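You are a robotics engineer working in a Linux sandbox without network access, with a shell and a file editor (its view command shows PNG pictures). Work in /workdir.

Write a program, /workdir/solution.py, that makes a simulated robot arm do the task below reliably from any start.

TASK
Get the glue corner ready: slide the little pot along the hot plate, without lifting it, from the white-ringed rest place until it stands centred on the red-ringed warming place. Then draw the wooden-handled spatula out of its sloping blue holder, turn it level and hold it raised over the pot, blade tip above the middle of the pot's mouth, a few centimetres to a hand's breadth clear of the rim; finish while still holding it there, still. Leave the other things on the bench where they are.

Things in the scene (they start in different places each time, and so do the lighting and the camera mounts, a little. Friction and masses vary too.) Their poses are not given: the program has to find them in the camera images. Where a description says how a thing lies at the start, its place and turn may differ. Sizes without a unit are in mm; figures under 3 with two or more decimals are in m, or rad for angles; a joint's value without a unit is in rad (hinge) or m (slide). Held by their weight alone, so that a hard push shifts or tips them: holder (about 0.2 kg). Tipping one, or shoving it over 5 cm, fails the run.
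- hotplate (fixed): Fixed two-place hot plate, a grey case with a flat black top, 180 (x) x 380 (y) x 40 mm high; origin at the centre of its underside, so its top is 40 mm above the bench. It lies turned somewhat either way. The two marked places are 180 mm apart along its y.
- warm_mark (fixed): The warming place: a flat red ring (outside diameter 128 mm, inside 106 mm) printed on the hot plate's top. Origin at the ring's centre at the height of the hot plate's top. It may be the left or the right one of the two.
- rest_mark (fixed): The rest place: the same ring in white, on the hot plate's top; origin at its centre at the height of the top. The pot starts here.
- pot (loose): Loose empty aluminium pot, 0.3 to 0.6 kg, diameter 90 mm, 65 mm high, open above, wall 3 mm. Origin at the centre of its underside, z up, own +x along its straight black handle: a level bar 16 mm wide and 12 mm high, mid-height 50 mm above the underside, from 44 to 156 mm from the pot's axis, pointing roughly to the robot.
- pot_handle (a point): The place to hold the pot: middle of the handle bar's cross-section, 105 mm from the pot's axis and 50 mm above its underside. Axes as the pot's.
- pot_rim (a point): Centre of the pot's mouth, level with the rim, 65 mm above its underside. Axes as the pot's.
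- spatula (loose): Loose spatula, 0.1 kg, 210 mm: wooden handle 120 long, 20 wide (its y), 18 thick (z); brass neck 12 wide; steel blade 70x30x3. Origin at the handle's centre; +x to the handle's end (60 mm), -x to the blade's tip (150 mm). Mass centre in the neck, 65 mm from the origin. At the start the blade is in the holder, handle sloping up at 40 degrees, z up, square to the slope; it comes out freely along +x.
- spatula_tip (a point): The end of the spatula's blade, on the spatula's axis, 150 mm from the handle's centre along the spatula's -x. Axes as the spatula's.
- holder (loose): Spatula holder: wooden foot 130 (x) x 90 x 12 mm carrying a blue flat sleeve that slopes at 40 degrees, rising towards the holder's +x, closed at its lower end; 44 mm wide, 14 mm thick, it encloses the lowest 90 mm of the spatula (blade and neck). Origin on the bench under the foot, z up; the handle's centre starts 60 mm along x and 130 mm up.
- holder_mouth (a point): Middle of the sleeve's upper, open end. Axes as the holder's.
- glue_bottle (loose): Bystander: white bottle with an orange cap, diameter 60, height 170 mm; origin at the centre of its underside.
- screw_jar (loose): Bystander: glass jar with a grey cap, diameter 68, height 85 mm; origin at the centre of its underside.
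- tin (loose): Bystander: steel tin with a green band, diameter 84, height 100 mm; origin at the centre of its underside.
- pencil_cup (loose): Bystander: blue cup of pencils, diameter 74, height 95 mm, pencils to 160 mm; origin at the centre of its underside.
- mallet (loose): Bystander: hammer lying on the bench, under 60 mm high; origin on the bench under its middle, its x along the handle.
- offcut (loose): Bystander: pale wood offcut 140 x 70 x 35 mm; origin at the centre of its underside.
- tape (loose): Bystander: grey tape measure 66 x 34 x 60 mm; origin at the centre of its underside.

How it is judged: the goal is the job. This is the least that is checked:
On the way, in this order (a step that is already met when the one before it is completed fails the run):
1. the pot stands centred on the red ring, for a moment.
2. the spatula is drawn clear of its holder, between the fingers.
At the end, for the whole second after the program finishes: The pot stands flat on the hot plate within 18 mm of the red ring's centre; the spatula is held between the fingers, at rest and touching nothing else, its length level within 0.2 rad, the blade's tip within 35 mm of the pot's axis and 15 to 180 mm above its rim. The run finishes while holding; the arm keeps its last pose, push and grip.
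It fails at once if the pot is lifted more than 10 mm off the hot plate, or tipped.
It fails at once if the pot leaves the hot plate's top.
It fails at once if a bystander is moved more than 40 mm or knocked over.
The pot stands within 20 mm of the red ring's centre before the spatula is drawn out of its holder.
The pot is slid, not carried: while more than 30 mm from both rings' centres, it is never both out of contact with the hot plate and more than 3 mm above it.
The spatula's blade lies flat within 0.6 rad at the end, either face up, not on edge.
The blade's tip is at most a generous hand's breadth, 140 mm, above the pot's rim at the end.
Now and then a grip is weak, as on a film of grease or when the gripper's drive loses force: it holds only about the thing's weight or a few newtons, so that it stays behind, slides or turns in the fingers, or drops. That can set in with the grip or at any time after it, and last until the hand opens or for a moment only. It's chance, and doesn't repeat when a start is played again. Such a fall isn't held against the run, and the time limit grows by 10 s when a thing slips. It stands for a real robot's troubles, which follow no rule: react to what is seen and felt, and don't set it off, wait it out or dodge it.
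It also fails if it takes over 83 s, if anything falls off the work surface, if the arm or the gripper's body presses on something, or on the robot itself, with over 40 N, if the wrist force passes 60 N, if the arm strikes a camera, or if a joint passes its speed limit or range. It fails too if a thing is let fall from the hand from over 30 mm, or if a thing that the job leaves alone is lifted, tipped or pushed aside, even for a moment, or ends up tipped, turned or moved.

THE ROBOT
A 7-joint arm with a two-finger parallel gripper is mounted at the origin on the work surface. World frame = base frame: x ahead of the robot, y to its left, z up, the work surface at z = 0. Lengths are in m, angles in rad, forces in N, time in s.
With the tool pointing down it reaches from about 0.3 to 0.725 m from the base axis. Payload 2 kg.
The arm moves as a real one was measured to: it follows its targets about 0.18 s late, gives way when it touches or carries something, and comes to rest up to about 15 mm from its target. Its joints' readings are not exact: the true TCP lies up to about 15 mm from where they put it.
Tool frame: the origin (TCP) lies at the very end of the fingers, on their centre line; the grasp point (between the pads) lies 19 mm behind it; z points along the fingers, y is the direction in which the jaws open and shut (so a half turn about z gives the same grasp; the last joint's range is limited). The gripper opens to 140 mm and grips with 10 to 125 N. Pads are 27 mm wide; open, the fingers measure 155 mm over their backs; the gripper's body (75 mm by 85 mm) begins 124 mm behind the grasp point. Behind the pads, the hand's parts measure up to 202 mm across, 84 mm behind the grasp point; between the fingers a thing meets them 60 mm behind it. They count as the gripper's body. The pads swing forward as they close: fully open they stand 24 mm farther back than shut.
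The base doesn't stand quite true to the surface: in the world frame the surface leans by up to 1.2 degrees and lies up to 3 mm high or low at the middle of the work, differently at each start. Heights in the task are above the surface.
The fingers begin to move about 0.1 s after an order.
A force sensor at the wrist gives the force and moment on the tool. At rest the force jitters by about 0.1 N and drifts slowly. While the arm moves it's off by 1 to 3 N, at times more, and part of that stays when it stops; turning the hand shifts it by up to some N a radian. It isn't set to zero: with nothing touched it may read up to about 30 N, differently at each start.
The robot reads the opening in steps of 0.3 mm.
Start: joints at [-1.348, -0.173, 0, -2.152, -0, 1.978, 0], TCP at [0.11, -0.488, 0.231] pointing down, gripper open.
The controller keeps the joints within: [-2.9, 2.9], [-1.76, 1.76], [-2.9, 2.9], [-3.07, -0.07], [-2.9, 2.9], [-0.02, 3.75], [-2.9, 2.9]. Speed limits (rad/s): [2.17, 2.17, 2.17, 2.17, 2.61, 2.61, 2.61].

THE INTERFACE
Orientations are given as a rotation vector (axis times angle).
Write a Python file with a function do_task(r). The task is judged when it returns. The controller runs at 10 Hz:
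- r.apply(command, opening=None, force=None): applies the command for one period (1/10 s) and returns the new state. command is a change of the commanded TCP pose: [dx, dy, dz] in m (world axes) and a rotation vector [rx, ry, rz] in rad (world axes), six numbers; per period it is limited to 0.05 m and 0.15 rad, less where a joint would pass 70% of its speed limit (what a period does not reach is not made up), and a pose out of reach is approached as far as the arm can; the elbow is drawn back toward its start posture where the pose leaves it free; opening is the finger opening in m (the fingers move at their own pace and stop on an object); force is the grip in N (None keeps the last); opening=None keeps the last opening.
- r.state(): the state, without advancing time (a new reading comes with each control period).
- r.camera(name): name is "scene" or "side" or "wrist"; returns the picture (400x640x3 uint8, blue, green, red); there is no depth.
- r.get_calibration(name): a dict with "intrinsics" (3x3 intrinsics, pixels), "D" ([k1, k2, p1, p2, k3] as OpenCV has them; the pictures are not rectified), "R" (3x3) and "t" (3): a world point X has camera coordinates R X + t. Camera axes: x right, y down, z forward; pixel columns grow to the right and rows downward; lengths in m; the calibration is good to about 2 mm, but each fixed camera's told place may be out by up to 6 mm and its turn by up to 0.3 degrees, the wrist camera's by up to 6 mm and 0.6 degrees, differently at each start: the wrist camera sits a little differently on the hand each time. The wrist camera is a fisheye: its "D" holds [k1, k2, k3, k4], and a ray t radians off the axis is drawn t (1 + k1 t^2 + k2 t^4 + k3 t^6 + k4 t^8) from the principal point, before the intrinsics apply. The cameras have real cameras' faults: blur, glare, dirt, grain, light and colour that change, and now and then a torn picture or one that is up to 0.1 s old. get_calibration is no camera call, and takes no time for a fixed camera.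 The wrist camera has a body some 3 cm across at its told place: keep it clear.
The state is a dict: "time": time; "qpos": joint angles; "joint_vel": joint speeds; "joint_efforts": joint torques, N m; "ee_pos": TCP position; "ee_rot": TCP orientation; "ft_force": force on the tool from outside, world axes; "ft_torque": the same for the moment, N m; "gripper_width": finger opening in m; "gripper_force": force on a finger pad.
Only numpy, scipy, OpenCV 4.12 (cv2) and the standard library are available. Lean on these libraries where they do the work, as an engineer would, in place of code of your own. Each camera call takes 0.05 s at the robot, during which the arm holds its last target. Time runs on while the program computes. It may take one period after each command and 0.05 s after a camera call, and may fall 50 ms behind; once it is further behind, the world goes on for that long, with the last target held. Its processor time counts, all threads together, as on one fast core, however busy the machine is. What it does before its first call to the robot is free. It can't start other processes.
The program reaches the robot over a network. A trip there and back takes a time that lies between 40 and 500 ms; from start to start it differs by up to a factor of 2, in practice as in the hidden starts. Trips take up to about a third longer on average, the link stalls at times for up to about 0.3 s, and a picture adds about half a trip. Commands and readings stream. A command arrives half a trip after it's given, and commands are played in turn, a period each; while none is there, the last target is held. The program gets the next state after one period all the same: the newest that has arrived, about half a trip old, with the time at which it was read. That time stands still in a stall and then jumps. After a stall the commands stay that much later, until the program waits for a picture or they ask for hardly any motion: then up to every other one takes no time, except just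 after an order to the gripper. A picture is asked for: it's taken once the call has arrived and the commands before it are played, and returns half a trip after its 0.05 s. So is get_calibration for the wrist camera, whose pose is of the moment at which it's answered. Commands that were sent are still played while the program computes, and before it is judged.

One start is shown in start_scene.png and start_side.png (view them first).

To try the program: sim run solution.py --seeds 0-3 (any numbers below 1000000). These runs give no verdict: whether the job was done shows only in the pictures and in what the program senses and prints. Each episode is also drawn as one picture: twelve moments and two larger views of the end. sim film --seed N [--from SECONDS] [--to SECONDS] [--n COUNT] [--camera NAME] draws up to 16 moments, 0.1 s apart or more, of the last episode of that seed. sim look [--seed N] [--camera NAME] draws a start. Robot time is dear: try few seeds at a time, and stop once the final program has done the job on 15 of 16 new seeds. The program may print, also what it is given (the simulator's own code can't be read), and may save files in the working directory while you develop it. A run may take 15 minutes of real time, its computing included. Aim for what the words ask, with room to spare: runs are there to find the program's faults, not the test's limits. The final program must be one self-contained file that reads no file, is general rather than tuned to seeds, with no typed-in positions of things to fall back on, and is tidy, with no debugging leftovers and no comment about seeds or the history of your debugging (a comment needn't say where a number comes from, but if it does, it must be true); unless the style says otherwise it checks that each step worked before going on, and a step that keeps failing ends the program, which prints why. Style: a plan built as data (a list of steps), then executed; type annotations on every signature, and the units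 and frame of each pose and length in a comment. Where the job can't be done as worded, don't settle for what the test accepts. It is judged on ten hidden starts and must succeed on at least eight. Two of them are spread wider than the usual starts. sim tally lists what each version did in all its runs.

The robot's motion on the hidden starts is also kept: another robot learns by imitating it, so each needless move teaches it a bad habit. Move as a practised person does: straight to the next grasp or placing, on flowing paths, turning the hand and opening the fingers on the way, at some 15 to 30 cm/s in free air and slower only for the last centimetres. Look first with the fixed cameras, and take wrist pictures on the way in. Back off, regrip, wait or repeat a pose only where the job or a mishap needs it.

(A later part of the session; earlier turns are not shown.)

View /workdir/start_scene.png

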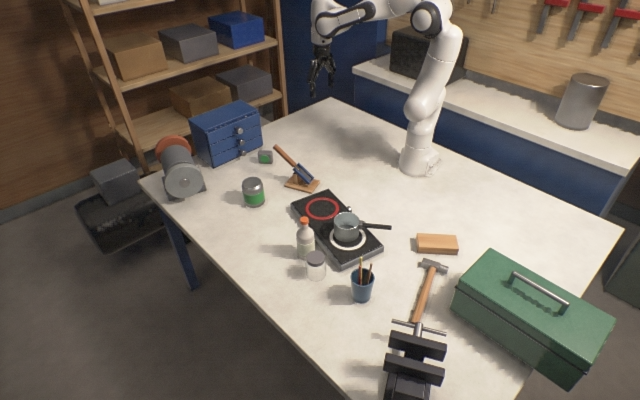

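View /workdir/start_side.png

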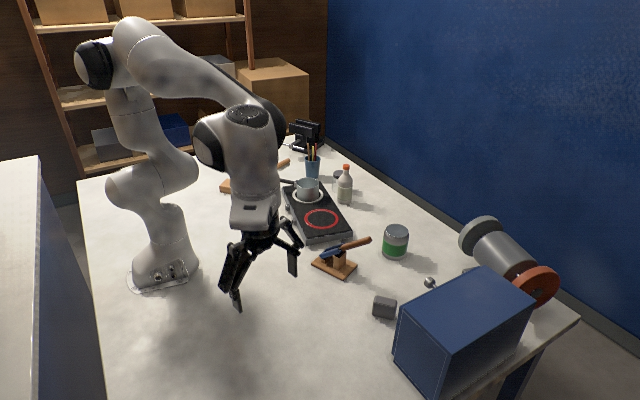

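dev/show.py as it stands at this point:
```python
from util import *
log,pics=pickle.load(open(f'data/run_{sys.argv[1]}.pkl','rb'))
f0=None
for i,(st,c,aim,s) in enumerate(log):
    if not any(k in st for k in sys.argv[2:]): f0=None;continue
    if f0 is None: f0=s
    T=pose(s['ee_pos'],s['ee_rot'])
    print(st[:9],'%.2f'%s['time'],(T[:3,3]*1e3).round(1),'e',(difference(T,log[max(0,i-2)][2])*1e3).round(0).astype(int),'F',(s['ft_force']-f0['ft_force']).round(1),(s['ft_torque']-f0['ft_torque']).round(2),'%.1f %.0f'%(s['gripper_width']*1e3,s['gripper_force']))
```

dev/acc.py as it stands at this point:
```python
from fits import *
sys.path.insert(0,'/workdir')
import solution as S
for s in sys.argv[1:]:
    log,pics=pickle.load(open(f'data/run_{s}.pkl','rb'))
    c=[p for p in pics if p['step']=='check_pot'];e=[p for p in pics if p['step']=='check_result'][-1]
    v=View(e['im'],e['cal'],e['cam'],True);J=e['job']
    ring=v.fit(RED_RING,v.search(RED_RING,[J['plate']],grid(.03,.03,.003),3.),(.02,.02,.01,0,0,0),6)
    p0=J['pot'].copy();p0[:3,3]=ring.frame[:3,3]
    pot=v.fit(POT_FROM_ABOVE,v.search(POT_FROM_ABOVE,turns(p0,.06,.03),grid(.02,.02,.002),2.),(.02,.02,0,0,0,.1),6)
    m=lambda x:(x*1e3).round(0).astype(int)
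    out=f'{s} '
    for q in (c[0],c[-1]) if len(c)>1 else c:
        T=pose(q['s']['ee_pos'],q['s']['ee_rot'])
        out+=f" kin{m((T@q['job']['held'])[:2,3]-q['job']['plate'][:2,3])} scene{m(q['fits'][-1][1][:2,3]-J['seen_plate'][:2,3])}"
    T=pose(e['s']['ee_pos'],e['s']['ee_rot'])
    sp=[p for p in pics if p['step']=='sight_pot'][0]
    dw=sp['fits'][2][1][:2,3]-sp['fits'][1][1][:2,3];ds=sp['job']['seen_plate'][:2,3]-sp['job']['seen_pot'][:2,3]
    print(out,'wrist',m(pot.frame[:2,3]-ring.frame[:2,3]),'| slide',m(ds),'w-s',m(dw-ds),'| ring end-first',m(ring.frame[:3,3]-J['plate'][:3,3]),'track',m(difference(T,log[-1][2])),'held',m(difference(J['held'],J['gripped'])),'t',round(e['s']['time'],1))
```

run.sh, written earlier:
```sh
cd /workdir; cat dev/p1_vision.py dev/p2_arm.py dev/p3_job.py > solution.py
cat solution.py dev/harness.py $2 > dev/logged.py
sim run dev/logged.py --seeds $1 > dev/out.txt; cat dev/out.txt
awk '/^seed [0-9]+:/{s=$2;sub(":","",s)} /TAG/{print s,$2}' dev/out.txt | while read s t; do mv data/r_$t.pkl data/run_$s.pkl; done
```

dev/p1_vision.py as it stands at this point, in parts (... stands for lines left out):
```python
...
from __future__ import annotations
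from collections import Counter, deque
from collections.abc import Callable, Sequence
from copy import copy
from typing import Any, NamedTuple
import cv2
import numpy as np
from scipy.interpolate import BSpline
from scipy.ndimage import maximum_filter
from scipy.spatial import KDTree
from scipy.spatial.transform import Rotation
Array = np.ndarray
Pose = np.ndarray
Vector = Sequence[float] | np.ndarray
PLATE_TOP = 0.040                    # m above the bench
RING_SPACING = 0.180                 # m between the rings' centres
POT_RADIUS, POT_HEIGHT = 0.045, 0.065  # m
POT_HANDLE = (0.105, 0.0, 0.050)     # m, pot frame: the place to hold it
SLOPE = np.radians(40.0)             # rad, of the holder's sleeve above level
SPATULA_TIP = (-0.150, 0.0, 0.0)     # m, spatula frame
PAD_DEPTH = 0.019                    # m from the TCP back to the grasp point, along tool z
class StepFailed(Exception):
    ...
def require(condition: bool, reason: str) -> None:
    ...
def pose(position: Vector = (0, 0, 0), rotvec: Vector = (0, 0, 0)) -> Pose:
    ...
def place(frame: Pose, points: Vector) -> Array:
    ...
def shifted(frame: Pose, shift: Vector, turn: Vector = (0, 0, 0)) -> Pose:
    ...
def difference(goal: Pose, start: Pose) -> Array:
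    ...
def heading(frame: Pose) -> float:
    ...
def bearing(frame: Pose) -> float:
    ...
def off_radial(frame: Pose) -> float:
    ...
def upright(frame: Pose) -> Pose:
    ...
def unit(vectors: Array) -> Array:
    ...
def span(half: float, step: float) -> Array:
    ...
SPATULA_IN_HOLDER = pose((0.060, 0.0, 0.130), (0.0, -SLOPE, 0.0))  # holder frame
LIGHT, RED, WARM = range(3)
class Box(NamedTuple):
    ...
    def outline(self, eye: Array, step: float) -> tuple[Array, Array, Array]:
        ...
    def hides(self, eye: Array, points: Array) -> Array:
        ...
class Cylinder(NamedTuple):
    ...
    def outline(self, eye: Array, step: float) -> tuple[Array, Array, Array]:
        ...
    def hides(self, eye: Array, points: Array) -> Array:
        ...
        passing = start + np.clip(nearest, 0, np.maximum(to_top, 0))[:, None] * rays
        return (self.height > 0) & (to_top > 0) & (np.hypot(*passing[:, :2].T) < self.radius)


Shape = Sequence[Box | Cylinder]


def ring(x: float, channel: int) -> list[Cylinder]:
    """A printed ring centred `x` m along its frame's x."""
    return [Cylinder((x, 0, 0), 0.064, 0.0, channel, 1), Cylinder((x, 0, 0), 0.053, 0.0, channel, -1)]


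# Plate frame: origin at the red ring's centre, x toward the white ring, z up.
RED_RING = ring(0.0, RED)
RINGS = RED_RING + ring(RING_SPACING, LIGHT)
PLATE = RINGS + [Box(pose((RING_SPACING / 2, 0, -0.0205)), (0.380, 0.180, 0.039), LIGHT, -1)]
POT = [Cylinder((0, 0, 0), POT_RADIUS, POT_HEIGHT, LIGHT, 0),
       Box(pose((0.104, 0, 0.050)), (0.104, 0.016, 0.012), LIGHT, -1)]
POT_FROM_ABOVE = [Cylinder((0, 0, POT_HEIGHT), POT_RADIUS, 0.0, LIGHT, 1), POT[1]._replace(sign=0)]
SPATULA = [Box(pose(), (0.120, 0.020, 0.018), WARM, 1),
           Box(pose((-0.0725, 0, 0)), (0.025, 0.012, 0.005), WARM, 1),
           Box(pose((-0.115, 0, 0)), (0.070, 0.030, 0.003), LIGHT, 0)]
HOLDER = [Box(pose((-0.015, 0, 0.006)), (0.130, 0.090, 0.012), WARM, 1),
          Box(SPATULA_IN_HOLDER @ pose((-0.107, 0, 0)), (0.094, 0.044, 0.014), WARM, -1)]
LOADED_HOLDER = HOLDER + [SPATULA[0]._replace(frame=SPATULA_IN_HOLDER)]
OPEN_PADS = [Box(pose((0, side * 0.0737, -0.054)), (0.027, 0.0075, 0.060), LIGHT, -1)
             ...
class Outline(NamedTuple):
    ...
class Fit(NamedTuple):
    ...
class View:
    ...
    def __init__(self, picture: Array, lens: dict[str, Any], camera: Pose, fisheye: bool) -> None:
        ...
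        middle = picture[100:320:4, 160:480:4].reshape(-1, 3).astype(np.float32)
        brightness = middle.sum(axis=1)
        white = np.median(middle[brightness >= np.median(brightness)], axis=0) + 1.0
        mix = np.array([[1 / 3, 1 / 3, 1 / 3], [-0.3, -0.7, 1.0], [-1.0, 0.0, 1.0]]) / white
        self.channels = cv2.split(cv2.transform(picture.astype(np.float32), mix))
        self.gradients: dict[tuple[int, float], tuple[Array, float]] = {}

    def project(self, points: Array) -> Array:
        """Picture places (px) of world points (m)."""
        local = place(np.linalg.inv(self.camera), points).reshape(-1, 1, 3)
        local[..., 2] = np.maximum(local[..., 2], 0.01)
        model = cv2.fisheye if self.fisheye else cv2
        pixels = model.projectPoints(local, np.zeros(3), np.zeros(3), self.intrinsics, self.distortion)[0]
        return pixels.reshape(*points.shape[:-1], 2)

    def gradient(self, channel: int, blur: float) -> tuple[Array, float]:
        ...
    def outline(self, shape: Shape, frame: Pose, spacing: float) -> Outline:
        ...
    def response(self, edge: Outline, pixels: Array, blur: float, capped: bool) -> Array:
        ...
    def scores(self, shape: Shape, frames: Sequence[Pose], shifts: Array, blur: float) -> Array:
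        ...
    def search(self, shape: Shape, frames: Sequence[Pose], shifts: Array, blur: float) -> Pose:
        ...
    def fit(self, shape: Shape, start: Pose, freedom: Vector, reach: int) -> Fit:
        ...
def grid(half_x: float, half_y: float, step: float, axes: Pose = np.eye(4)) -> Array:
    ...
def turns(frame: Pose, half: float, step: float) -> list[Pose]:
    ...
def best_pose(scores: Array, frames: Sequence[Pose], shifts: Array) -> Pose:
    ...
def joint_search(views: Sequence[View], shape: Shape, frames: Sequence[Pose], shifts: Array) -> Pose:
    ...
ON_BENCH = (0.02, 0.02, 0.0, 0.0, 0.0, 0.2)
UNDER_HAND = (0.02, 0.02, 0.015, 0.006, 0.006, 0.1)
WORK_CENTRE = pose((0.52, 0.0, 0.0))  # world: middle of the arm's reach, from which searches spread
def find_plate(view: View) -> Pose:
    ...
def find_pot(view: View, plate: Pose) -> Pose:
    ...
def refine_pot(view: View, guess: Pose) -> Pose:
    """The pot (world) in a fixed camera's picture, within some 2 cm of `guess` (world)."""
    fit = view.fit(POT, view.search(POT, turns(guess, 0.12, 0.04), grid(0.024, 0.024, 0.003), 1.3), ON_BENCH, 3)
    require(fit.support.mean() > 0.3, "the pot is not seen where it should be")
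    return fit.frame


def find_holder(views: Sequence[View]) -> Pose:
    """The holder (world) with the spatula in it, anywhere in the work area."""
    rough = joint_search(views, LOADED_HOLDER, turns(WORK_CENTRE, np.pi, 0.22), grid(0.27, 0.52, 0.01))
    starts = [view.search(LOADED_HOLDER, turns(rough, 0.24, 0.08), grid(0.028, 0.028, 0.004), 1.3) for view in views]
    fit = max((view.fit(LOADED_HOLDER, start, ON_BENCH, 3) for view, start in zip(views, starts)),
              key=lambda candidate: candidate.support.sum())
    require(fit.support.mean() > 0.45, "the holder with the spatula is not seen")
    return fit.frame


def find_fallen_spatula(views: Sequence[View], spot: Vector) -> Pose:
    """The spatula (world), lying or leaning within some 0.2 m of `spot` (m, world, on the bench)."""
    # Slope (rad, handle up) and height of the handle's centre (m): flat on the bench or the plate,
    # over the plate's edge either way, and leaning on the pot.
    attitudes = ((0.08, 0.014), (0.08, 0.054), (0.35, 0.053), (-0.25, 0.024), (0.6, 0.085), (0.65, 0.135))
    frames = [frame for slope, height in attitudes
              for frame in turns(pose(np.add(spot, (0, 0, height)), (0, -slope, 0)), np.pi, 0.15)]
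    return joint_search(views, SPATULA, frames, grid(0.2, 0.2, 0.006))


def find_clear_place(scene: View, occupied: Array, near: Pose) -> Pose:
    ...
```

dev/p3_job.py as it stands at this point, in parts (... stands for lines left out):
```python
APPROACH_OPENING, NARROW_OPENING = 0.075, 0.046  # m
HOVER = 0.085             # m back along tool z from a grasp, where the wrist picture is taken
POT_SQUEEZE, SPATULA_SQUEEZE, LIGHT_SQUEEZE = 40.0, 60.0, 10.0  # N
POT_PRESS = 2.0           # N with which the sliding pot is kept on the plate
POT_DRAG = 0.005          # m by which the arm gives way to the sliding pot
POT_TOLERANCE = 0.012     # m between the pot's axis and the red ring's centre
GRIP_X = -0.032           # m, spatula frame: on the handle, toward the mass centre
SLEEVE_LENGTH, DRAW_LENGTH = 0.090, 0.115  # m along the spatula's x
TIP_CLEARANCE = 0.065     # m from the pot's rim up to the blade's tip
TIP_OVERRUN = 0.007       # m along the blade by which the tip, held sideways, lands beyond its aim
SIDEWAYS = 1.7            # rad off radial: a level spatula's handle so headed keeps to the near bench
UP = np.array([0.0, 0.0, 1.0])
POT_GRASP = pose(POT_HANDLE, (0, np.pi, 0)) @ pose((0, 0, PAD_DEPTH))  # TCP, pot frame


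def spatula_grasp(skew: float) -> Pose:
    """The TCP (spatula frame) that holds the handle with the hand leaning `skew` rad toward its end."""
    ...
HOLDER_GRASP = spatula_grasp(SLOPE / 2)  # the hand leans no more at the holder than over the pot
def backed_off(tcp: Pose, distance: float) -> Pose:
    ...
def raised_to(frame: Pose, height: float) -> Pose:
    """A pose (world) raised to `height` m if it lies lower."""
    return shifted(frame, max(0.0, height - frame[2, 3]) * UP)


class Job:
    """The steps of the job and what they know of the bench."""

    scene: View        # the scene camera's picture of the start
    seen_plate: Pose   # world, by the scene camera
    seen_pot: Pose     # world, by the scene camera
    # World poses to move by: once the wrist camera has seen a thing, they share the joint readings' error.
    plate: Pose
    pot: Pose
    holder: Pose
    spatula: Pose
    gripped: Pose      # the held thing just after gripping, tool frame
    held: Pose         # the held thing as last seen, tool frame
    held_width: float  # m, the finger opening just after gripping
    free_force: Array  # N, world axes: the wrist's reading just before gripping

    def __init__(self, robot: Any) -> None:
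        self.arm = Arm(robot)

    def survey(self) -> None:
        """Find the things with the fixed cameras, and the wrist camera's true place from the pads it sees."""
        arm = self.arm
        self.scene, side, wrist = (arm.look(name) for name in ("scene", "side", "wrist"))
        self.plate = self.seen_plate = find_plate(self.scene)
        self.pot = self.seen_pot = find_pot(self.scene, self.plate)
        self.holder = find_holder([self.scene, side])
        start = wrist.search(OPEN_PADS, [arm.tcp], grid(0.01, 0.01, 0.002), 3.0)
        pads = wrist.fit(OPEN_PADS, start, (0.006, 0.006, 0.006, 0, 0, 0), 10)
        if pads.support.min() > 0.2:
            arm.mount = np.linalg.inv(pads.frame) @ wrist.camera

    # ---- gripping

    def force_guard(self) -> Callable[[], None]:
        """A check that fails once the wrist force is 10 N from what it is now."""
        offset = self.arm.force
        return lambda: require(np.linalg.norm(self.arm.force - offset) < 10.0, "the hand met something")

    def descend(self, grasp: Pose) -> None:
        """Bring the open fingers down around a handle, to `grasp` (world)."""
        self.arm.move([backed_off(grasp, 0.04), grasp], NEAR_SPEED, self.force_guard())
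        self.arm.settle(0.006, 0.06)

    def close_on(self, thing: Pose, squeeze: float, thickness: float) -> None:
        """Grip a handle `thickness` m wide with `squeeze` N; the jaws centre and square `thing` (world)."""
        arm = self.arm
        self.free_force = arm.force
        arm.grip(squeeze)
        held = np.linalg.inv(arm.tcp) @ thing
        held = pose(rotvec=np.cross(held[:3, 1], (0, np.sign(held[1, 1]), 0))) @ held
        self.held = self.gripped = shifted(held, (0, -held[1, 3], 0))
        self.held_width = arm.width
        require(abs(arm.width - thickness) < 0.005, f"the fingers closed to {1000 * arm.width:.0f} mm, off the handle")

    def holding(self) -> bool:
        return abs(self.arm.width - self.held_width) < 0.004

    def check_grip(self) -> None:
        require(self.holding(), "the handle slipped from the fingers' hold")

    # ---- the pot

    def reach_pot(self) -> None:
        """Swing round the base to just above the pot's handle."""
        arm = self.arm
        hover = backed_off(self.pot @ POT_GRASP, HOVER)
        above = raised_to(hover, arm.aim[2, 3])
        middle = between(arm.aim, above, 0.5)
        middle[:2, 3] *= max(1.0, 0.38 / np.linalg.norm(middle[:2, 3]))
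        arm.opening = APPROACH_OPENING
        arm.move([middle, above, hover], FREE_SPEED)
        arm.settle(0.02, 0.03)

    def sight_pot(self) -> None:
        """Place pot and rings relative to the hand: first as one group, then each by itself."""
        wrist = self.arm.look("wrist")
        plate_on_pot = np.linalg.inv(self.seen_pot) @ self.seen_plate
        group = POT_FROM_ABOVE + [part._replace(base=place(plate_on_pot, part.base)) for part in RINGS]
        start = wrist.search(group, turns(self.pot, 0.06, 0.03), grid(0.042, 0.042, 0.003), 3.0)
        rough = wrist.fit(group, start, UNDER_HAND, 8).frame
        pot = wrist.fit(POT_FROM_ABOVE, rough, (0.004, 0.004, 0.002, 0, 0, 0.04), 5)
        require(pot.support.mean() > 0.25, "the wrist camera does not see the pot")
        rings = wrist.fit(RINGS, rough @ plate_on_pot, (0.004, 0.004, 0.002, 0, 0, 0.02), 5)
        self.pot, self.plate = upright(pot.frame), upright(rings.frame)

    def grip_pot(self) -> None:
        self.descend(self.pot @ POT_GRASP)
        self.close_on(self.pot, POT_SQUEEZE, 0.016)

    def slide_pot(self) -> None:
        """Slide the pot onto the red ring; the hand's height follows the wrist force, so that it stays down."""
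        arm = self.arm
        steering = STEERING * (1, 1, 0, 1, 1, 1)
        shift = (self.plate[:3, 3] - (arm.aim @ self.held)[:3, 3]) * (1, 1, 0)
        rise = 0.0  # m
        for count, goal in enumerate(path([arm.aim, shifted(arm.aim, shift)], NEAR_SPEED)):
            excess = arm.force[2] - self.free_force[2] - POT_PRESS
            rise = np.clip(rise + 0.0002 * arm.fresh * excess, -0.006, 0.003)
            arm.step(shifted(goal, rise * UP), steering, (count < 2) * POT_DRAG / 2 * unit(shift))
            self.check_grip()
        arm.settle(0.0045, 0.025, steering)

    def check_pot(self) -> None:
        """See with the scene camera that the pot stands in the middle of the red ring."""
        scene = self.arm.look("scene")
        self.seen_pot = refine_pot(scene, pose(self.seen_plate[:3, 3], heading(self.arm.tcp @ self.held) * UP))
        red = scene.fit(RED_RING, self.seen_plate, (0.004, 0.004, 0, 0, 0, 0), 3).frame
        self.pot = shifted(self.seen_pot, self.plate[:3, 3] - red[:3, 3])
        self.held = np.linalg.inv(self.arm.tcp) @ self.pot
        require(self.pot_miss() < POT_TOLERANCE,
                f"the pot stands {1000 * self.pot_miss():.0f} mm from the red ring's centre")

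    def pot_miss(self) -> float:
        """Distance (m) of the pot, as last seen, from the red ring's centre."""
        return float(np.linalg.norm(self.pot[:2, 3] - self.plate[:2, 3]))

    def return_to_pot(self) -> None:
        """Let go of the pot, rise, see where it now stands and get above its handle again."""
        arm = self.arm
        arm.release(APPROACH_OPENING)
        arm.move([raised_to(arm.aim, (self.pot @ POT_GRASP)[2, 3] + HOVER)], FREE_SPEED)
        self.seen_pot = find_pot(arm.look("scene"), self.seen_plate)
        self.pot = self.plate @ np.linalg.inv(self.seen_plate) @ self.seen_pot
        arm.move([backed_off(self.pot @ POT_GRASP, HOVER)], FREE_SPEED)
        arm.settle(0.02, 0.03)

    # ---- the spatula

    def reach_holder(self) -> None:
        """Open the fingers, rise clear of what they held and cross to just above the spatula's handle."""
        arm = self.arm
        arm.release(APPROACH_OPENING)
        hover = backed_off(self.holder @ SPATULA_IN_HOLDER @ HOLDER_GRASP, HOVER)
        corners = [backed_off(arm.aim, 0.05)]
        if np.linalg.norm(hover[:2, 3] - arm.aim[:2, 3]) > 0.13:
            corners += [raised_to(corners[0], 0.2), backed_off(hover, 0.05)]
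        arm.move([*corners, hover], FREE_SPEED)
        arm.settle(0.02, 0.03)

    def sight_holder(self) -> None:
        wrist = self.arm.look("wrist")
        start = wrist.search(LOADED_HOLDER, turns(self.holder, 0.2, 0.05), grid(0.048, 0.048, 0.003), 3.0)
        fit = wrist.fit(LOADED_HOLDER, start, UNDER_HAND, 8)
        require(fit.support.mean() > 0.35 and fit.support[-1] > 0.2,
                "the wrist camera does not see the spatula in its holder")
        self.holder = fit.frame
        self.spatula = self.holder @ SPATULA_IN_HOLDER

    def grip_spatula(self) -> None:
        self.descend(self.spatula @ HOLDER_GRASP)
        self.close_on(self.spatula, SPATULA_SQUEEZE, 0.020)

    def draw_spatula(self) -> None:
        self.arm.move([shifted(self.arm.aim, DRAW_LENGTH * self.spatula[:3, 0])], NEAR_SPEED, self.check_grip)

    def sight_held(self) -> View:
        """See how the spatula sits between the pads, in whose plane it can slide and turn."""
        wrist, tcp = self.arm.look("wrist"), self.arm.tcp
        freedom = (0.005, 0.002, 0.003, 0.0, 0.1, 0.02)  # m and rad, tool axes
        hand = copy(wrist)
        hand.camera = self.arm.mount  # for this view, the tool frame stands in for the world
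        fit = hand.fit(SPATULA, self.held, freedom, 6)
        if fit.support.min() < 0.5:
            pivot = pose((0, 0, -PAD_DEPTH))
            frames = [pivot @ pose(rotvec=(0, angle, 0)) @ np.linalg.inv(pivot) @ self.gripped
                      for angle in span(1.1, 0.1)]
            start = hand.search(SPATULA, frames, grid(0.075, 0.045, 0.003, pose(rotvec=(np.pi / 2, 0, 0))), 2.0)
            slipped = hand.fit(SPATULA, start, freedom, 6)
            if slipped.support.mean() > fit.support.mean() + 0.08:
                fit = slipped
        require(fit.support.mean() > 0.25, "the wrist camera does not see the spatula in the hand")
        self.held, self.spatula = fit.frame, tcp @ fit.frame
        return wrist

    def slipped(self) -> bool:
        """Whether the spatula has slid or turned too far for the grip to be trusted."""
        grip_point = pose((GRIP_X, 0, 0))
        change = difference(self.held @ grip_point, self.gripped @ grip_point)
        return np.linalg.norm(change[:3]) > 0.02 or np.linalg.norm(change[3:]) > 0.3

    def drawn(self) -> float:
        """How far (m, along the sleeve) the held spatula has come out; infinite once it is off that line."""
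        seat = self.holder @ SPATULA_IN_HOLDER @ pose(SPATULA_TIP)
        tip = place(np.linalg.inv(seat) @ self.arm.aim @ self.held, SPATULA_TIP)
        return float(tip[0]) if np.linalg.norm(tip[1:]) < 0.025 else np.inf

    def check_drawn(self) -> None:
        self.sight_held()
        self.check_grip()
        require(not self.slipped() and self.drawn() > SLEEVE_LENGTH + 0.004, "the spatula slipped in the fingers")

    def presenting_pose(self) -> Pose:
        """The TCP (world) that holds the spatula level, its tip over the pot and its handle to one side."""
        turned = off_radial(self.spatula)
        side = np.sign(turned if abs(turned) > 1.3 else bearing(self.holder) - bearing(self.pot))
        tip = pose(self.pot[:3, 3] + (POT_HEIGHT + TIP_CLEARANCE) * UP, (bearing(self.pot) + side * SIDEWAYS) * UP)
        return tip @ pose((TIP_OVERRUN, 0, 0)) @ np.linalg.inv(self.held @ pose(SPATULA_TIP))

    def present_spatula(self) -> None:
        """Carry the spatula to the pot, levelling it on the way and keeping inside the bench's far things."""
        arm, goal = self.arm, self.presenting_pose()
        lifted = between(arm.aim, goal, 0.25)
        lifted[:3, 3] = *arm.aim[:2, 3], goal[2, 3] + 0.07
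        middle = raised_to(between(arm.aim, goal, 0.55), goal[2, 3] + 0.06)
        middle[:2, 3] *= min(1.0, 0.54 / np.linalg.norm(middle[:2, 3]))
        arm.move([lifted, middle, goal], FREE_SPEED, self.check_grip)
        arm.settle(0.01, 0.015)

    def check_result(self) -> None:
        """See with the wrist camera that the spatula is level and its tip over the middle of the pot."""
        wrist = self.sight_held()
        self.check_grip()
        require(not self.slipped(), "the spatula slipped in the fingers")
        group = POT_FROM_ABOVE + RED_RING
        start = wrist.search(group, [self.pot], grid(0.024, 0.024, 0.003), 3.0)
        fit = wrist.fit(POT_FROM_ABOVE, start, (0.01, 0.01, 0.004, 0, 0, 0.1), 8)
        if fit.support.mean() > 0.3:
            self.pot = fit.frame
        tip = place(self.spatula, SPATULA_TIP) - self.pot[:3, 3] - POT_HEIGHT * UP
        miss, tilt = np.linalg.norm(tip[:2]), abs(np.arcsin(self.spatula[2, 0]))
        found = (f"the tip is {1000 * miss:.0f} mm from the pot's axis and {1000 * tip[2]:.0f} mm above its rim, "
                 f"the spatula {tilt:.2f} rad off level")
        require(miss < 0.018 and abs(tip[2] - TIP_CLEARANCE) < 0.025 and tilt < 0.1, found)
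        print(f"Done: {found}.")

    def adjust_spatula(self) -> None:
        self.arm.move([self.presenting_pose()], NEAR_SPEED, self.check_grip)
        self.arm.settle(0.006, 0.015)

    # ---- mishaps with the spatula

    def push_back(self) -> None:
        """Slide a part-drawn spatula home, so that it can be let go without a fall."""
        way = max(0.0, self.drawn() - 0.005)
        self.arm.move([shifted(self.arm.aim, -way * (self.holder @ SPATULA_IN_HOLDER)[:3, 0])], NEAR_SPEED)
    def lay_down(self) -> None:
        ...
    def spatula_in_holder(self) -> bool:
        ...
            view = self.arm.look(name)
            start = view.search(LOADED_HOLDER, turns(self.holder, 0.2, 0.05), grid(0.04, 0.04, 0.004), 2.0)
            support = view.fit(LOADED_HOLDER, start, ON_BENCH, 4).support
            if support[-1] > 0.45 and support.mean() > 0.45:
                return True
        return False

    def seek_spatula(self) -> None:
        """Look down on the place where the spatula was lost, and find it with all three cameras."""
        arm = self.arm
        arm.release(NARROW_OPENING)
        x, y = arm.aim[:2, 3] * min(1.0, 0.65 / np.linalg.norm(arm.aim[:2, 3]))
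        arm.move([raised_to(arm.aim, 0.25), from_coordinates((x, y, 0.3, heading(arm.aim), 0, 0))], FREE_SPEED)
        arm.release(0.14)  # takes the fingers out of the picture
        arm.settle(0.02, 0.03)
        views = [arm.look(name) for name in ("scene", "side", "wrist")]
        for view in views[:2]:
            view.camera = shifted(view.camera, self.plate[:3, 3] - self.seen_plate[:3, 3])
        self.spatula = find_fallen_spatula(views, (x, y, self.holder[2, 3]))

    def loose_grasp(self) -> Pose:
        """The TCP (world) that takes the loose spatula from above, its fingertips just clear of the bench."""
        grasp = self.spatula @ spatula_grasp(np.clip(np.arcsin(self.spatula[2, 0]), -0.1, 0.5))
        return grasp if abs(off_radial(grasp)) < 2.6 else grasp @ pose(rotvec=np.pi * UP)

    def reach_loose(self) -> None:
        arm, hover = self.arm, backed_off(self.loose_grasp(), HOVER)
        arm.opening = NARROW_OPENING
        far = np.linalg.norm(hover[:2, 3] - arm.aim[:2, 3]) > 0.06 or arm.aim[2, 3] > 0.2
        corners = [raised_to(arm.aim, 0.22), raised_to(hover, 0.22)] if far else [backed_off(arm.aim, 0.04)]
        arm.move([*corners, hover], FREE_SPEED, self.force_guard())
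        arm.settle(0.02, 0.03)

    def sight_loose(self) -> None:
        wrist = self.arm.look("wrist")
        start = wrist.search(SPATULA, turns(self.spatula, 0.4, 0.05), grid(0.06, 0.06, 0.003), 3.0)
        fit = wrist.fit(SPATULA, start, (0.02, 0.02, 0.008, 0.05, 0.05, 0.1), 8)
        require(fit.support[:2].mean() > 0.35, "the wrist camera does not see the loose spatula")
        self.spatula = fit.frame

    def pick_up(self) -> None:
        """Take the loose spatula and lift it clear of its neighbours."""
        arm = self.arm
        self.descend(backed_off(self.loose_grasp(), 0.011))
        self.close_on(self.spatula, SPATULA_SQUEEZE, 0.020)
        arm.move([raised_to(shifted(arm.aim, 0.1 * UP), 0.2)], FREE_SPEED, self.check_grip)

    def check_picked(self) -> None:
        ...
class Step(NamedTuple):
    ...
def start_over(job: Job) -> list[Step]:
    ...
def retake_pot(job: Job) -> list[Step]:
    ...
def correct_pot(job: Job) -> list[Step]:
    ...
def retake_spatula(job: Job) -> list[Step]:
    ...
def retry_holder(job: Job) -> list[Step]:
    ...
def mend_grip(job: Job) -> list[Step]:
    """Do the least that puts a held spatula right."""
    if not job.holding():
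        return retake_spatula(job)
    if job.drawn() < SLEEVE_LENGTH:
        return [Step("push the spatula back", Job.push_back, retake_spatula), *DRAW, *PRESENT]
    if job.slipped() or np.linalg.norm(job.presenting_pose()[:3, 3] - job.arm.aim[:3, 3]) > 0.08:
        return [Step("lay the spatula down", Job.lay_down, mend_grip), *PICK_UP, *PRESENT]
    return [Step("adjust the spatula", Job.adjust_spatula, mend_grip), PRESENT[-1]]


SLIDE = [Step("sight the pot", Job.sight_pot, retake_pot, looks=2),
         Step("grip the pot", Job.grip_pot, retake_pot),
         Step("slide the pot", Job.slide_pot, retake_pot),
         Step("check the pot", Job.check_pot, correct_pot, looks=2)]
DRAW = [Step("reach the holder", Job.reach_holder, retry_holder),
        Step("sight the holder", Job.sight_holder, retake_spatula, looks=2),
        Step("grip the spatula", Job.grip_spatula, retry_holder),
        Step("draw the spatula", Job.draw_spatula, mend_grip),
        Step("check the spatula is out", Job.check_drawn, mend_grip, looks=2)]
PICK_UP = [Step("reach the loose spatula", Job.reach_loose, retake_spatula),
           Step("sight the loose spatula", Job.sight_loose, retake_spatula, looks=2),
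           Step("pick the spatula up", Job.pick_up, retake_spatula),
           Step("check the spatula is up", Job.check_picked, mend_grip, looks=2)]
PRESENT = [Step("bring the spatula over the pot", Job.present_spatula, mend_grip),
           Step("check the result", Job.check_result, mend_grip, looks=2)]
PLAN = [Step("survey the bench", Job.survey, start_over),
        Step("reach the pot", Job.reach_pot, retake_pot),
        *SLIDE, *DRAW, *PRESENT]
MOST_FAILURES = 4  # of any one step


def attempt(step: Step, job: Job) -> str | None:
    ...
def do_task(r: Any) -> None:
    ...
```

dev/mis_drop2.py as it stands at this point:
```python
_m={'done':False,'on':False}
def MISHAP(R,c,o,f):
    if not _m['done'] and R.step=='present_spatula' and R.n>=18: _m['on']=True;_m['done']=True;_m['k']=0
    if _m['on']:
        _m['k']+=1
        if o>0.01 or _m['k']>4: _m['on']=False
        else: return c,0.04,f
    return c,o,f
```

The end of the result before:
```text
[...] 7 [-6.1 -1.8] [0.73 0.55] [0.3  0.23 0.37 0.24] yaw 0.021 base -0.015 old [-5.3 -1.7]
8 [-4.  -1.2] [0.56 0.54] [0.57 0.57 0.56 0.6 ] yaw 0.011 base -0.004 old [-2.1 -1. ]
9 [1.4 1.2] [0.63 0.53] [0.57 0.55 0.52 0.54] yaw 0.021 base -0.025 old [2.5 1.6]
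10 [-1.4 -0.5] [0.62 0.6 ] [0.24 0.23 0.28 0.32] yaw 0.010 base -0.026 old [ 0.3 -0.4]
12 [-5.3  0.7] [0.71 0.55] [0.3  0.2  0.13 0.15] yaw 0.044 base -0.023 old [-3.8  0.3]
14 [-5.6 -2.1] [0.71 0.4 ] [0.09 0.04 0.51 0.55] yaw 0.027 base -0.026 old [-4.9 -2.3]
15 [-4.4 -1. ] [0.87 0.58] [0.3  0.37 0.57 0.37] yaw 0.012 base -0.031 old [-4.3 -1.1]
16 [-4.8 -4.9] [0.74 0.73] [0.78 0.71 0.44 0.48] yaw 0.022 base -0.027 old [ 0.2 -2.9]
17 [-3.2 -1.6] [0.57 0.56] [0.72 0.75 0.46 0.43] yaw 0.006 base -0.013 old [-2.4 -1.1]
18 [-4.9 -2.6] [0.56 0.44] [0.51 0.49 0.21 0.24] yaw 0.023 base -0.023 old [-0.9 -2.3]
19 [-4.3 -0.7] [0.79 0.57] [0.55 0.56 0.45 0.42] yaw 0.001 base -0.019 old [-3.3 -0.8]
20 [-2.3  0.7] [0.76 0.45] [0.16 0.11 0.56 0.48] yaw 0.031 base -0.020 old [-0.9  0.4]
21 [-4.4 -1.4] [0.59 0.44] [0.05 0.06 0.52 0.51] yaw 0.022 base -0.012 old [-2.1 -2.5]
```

```bash
cd /workdir; python3 - <<'E'
def rep(a,b):
    global s
    assert a in s,a
    s=s.replace(a,b)
def cut(a,b,new):
    global s
    i=s.index(a);j=s.index(b,i);s=s[:i]+new+s[j:]
p='dev/p1_vision.py';s=open(p).read()
cut("def ring(","# Plate frame",'''def ring(x: float, channel: int) -> list[Cylinder]:
    """A printed ring centred `x` m along its frame's x; the print shows 2 mm proud of the top."""
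    return [Cylinder((x, 0, 0.002), 0.064, 0.0, channel, 1), Cylinder((x, 0, 0.002), 0.053, 0.0, channel, -1)]


''')
rep('''    def project(self''','''    def changes_since(self, earlier: View) -> View:
        """A view of only what differs from an earlier picture by the same fixed camera."""
        view = copy(self)
        view.channels = [now - before for now, before in zip(self.channels, earlier.channels)]
        view.gradients = {}
        return view

    def project(self''')
rep('''def find_fallen_spatula(''','''def find_new_handle(changes: Sequence[View]) -> Array:
    """Where (m, world) the fixed cameras' changes show a wooden handle lying that was not there before."""
    frames = [frame for height in (0.014, 0.054, 0.1)
              for frame in turns(shifted(WORK_CENTRE, (0, 0, height)), np.pi / 2, 0.2)]
    return joint_search(changes, SPATULA[:1], frames, grid(0.3, 0.6, 0.008))[:3, 3]


def find_fallen_spatula(''')
rep("within some 0.2 m of","within some 0.1 m of");rep("grid(0.2, 0.2, 0.006)","grid(0.09, 0.09, 0.005)")
open(p,'w').write(s)

p='dev/p3_job.py';s=open(p).read()
cut("TIP_OVERRUN =","SIDEWAYS =","");rep("tip @ pose((TIP_OVERRUN, 0, 0)) @","tip @")
rep("    scene: View        # the scene camera's picture of the start\n","    scene: View        # the fixed cameras' pictures of the start\n    side: View\n")
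rep("self.scene, side, wrist =","self.scene, self.side, wrist =");rep("[self.scene, side]","[self.scene, self.side]")
cut("        pot = wrist.fit(POT_FROM_ABOVE, rough","    def grip_pot",'''        plate = upright(wrist.fit(RINGS, rough @ plate_on_pot, (0.006, 0.006, 0.006, 0, 0, 0.03), 6).frame)
        pot = fit_pot_from_above(wrist, plate @ np.linalg.inv(plate_on_pot))
        require(pot.support.mean() > 0.25, "the wrist camera does not see the pot")
        self.pot = pot.frame
        # The hand's own yaw reading is a little out, so the way to the ring is turned to agree with
        # the scene camera, whose frame differs from the arm's by a small turn about the base.
        turn = self.seen_plate[:3, :3] @ plate[:3, :3].T
        turn = (heading(turn) + bearing(self.pot) - bearing(self.seen_pot)) * UP
        self.plate = shifted(self.pot, (0, 0, 0), turn) @ np.linalg.inv(self.pot) @ plate

''')
cut("    def present_spatula","    # ---- mishaps",'''    def carry_spatula(self) -> None:
        """Carry the spatula to just above its place, levelling it and keeping inside the bench's far things."""
        arm, hover = self.arm, shifted(self.presenting_pose(), 0.035 * UP)
        lifted = between(arm.aim, hover, 0.25)
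        lifted[:3, 3] = *arm.aim[:2, 3], hover[2, 3] + 0.04
        middle = raised_to(between(arm.aim, hover, 0.55), hover[2, 3] + 0.03)
        middle[:2, 3] *= min(1.0, 0.54 / np.linalg.norm(middle[:2, 3]))
        arm.move([lifted, middle, hover], FREE_SPEED, self.check_grip)
        arm.settle(0.02, 0.04)

    def sight_tip(self) -> None:
        """See the spatula in the hand and the pot below it."""
        wrist = self.sight_held()
        self.check_grip()
        require(not self.slipped(), "the spatula slipped in the fingers")
        red = wrist.search(RED_RING, [self.plate], grid(0.036, 0.036, 0.003), 3.0)
        red = wrist.fit(RED_RING, red, (0.02, 0.02, 0.01, 0, 0, 0), 8)
        if red.support.mean() > 0.2:
            self.pot, self.plate = shifted(self.pot, red.frame[:3, 3] - self.plate[:3, 3]), red.frame
        pot = fit_pot_from_above(wrist, self.pot)
        if pot.support.mean() > 0.3:
            self.pot = pot.frame

    def lower_spatula(self) -> None:
        self.arm.move([self.presenting_pose()], NEAR_SPEED, self.check_grip)
        self.arm.settle(0.009, 0.012)

    def check_result(self) -> None:
        """See that the spatula is level and its tip over the middle of the pot."""
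        self.sight_tip()
        tip = place(self.spatula, SPATULA_TIP) - self.pot[:3, 3] - POT_HEIGHT * UP
        miss, tilt = np.linalg.norm(tip[:2]), abs(np.arcsin(self.spatula[2, 0]))
        found = (f"the tip is {1000 * miss:.0f} mm from the pot's axis and {1000 * tip[2]:.0f} mm above its rim, "
                 f"the spatula {tilt:.2f} rad off level")
        require(miss < 0.018 and abs(tip[2] - TIP_CLEARANCE) < 0.025 and tilt < 0.1, found)
        print(f"Done: the pot is {1000 * self.pot_miss():.0f} mm from the red ring's centre, {found}.")

''')
cut("    def seek_spatula","    def loose_grasp",'''    def seek_spatula(self) -> None:
        """Spot the fallen spatula with the fixed cameras, then look down on it to see how it lies."""
        arm = self.arm
        arm.release(NARROW_OPENING)
        arm.move([raised_to(arm.aim, 0.24)], FREE_SPEED)
        x, y, _ = find_new_handle([arm.look("scene").changes_since(self.scene),
                                   arm.look("side").changes_since(self.side)])
        within_reach = min(1.0, 0.66 / np.hypot(x, y))
        arm.opening = 0.14  # m: takes the fingers out of the picture
        arm.move([from_coordinates((within_reach * x, within_reach * y, 0.25, heading(arm.aim), 0, 0))], FREE_SPEED)
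        arm.settle(0.02, 0.03)
        views = [arm.look(name) for name in ("scene", "side", "wrist")]
        for view in views[:2]:
            view.camera = shifted(view.camera, self.plate[:3, 3] - self.seen_plate[:3, 3])
        self.spatula = find_fallen_spatula(views, (x, y, self.holder[2, 3]))
        self.fit_loose(views[2], 0.015)

    def fit_loose(self, wrist: View, leeway: float) -> None:
        """Place the loose spatula in a wrist picture, within `leeway` m of where it is thought to be."""
        start = wrist.search(SPATULA, turns(self.spatula, 0.4, 0.04), grid(leeway, leeway, 0.003), 3.0)
        fit = wrist.fit(SPATULA, start, (0.02, 0.02, 0.008, 0.05, 0.05, 0.1), 8)
        require(fit.support[:2].min() > 0.25, "the wrist camera does not see the loose spatula")
        self.spatula = fit.frame

''')
cut("    def sight_loose","    def pick_up",'''    def sight_loose(self) -> None:
        self.fit_loose(self.arm.look("wrist"), 0.06)

''')
rep('''    if not job.holding():
        return retake_spatula(job)
''','''    job.held_width = job.arm.width
    if job.held_width < 0.015:
        return retake_spatula(job)
''')
cut("    if job.slipped() or np","SLIDE = [",'''    if job.slipped():
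        return [Step("lay the spatula down", Job.lay_down, mend_grip), *PICK_UP, *PRESENT]
    is_over_pot = np.linalg.norm(job.presenting_pose()[:2, 3] - job.arm.aim[:2, 3]) < 0.06
    return PRESENT[2:] if is_over_pot else PRESENT


''')
rep('''PRESENT = [Step("bring the spatula over the pot", Job.present_spatula, mend_grip),
''','''PRESENT = [Step("carry the spatula to the pot", Job.carry_spatula, mend_grip),
           Step("sight the blade over the pot", Job.sight_tip, mend_grip, looks=2),
           Step("lower the blade into place", Job.lower_spatula, mend_grip),
''')
open(p,'w').write(s)
p='dev/p1_vision.py';s=open(p).read()
rep("def find_holder(",'''def fit_pot_from_above(wrist: View, guess: Pose) -> Fit:
    """The pot in a wrist picture, at the height of `guess` (world) and within some 15 mm of it."""
    start = wrist.search(POT_FROM_ABOVE, turns(guess, 0.08, 0.02), grid(0.015, 0.015, 0.0012), 1.3)
    return wrist.fit(POT_FROM_ABOVE, start, (0.003, 0.003, 0, 0, 0, 0.03), 4)


def find_holder(''')
open(p,'w').write(s)
E
sed -i 's/present_spatula/carry_spatula/' dev/mis_*.py; sed -i "s/'present'/'carry'/" dev/slips.py
cat > dev/mis_loose.py <<'E'
_m={'done':False,'on':False,'w':0.0196,'z':0}
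def MISHAP(R,c,o,f):
    if not _m['done'] and R.step=='carry_spatula': _m['on']=True;_m['done']=True
    if _m['on']:
        g=R.r.state()['gripper_force'];_m['z']=_m['z']+1 if g<0.05 else 0
        if R.n>3 or R.step!='carry_spatula': _m['w']+=np.clip(g-1.0,-1,6)*0.000008
        if o>0.01 or _m['z']>1: _m['on']=False
        else: return c,_m['w'],10
    return c,o,f
E
bash dev/run.sh 13 dev/mis_loose.py; python3 dev/show.py 13 carry | awk '{printf "%s/%s ",$(NF-1),$NF}'; echo;  bash dev/run.sh 12 dev/mis_drop2.py; bash dev/run.sh 15-17; python3 dev/acc.py 15 16 17
```

```text
seed 13: ran (41.83 s, 3.73 s of it while the program computed)
  peaks : {'wrist_N': 16.08, 'joint_speed': 0.33}
    Could not sight the blade over the pot: the spatula slipped in the fingers.
    Could not reach the loose spatula: the hand met something.
    Done: the pot is 3 mm from the red ring's centre, the tip is 6 mm from the pot's axis and 69 mm above its rim, the spatula 0.00 rad off level.
1 run
18.5/58 19.6/13 19.6/11 19.6/11 19.9/10 19.9/9 19.9/8 19.9/6 19.9/5 19.9/4 19.9/3 19.9/2 19.9/1 19.9/1 19.9/1 19.9/1 19.9/1 19.9/1 19.9/1 19.9/1 19.9/1 19.9/1 19.9/1 19.9/1 19.9/1 19.9/1 19.9/1 19.9/1 19.9/1 19.9/1 19.9/1 19.9/1 19.9/1 19.9/1 17.1/58 17.1/58 17.1/58 17.1/58 17.1/58 17.1/58 17.1/58 17.1/58 17.1/58 17.1/58 17.1/58 17.1/58 17.1/58 17.1/58 17.1/58 17.1/58 17.1/58 17.1/58 17.1/58 17.1/58 17.1/58 17.1/58 17.1/58 17.1/58 
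seed 12: ran (35.26 s, 2.88 s of it while the program computed)
  peaks : {'wrist_N': 3.92, 'joint_speed': 0.36}
    Could not carry the spatula to the pot: the handle slipped from the fingers' hold.
    Could not carry the spatula to the pot: the handle slipped from the fingers' hold.
    Could not carry the spatula to the pot: the handle slipped from the fingers' hold.
    Done: the pot is 7 mm from the red ring's centre, the tip is 7 mm from the pot's axis and 65 mm above its rim, the spatula 0.01 rad off level.
1 run
seed 15: ran (30.32 s, 1.62 s of it while the program computed)
  peaks : {'wrist_N': 4.28, 'joint_speed': 0.41}
    Could not check the spatula is out: the handle slipped from the fingers' hold.
    Done: the pot is 8 mm from the red ring's centre, the tip is 2 mm from the pot's axis and 61 mm above its rim, the spatula 0.01 rad off level.
seed 16: ran (21.78 s, 0.88 s of it while the program computed)
  peaks : {'wrist_N': 3.44, 'joint_speed': 0.42}
    Done: the pot is 6 mm from the red ring's centre, the tip is 11 mm from the pot's axis and 65 mm above its rim, the spatula 0.00 rad off level.
seed 17: ran (23.08 s, 0.87 s of it while the program computed)
  peaks : {'wrist_N': 2.75, 'joint_speed': 0.36}
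    Done: the pot is 8 mm from the red ring's centre, the tip is 9 mm from the pot's axis and 65 mm above its rim, the spatula 0.01 rad off level.
3 run
15  kin[-7 -2] scene[1 2] wrist [-8  0] | slide [ -72 -162] w-s [140 325] | ring end-first [-1  2  1] track [-1  3  0 -5  7 -9] held [ -1   0   6   0 -38  14] t 28.9
16  kin[-1 -4] scene[0 0] wrist [ 2 -6] | slide [-95 179] w-s [ 192 -358] | ring end-first [-3  0 -2] track [ 6  4 -1 -7 10 -8] held [ -4   0   1   0 -35  15] t 20.4
17  kin[3 1] scene[0 0] wrist [7 5] | slide [  43 -189] w-s [-89 378] | ring end-first [-2  1 -2] track [ 7  1 -1 -2 10  0] held [ -2   0   3   0 -23   8] t 21.7
```

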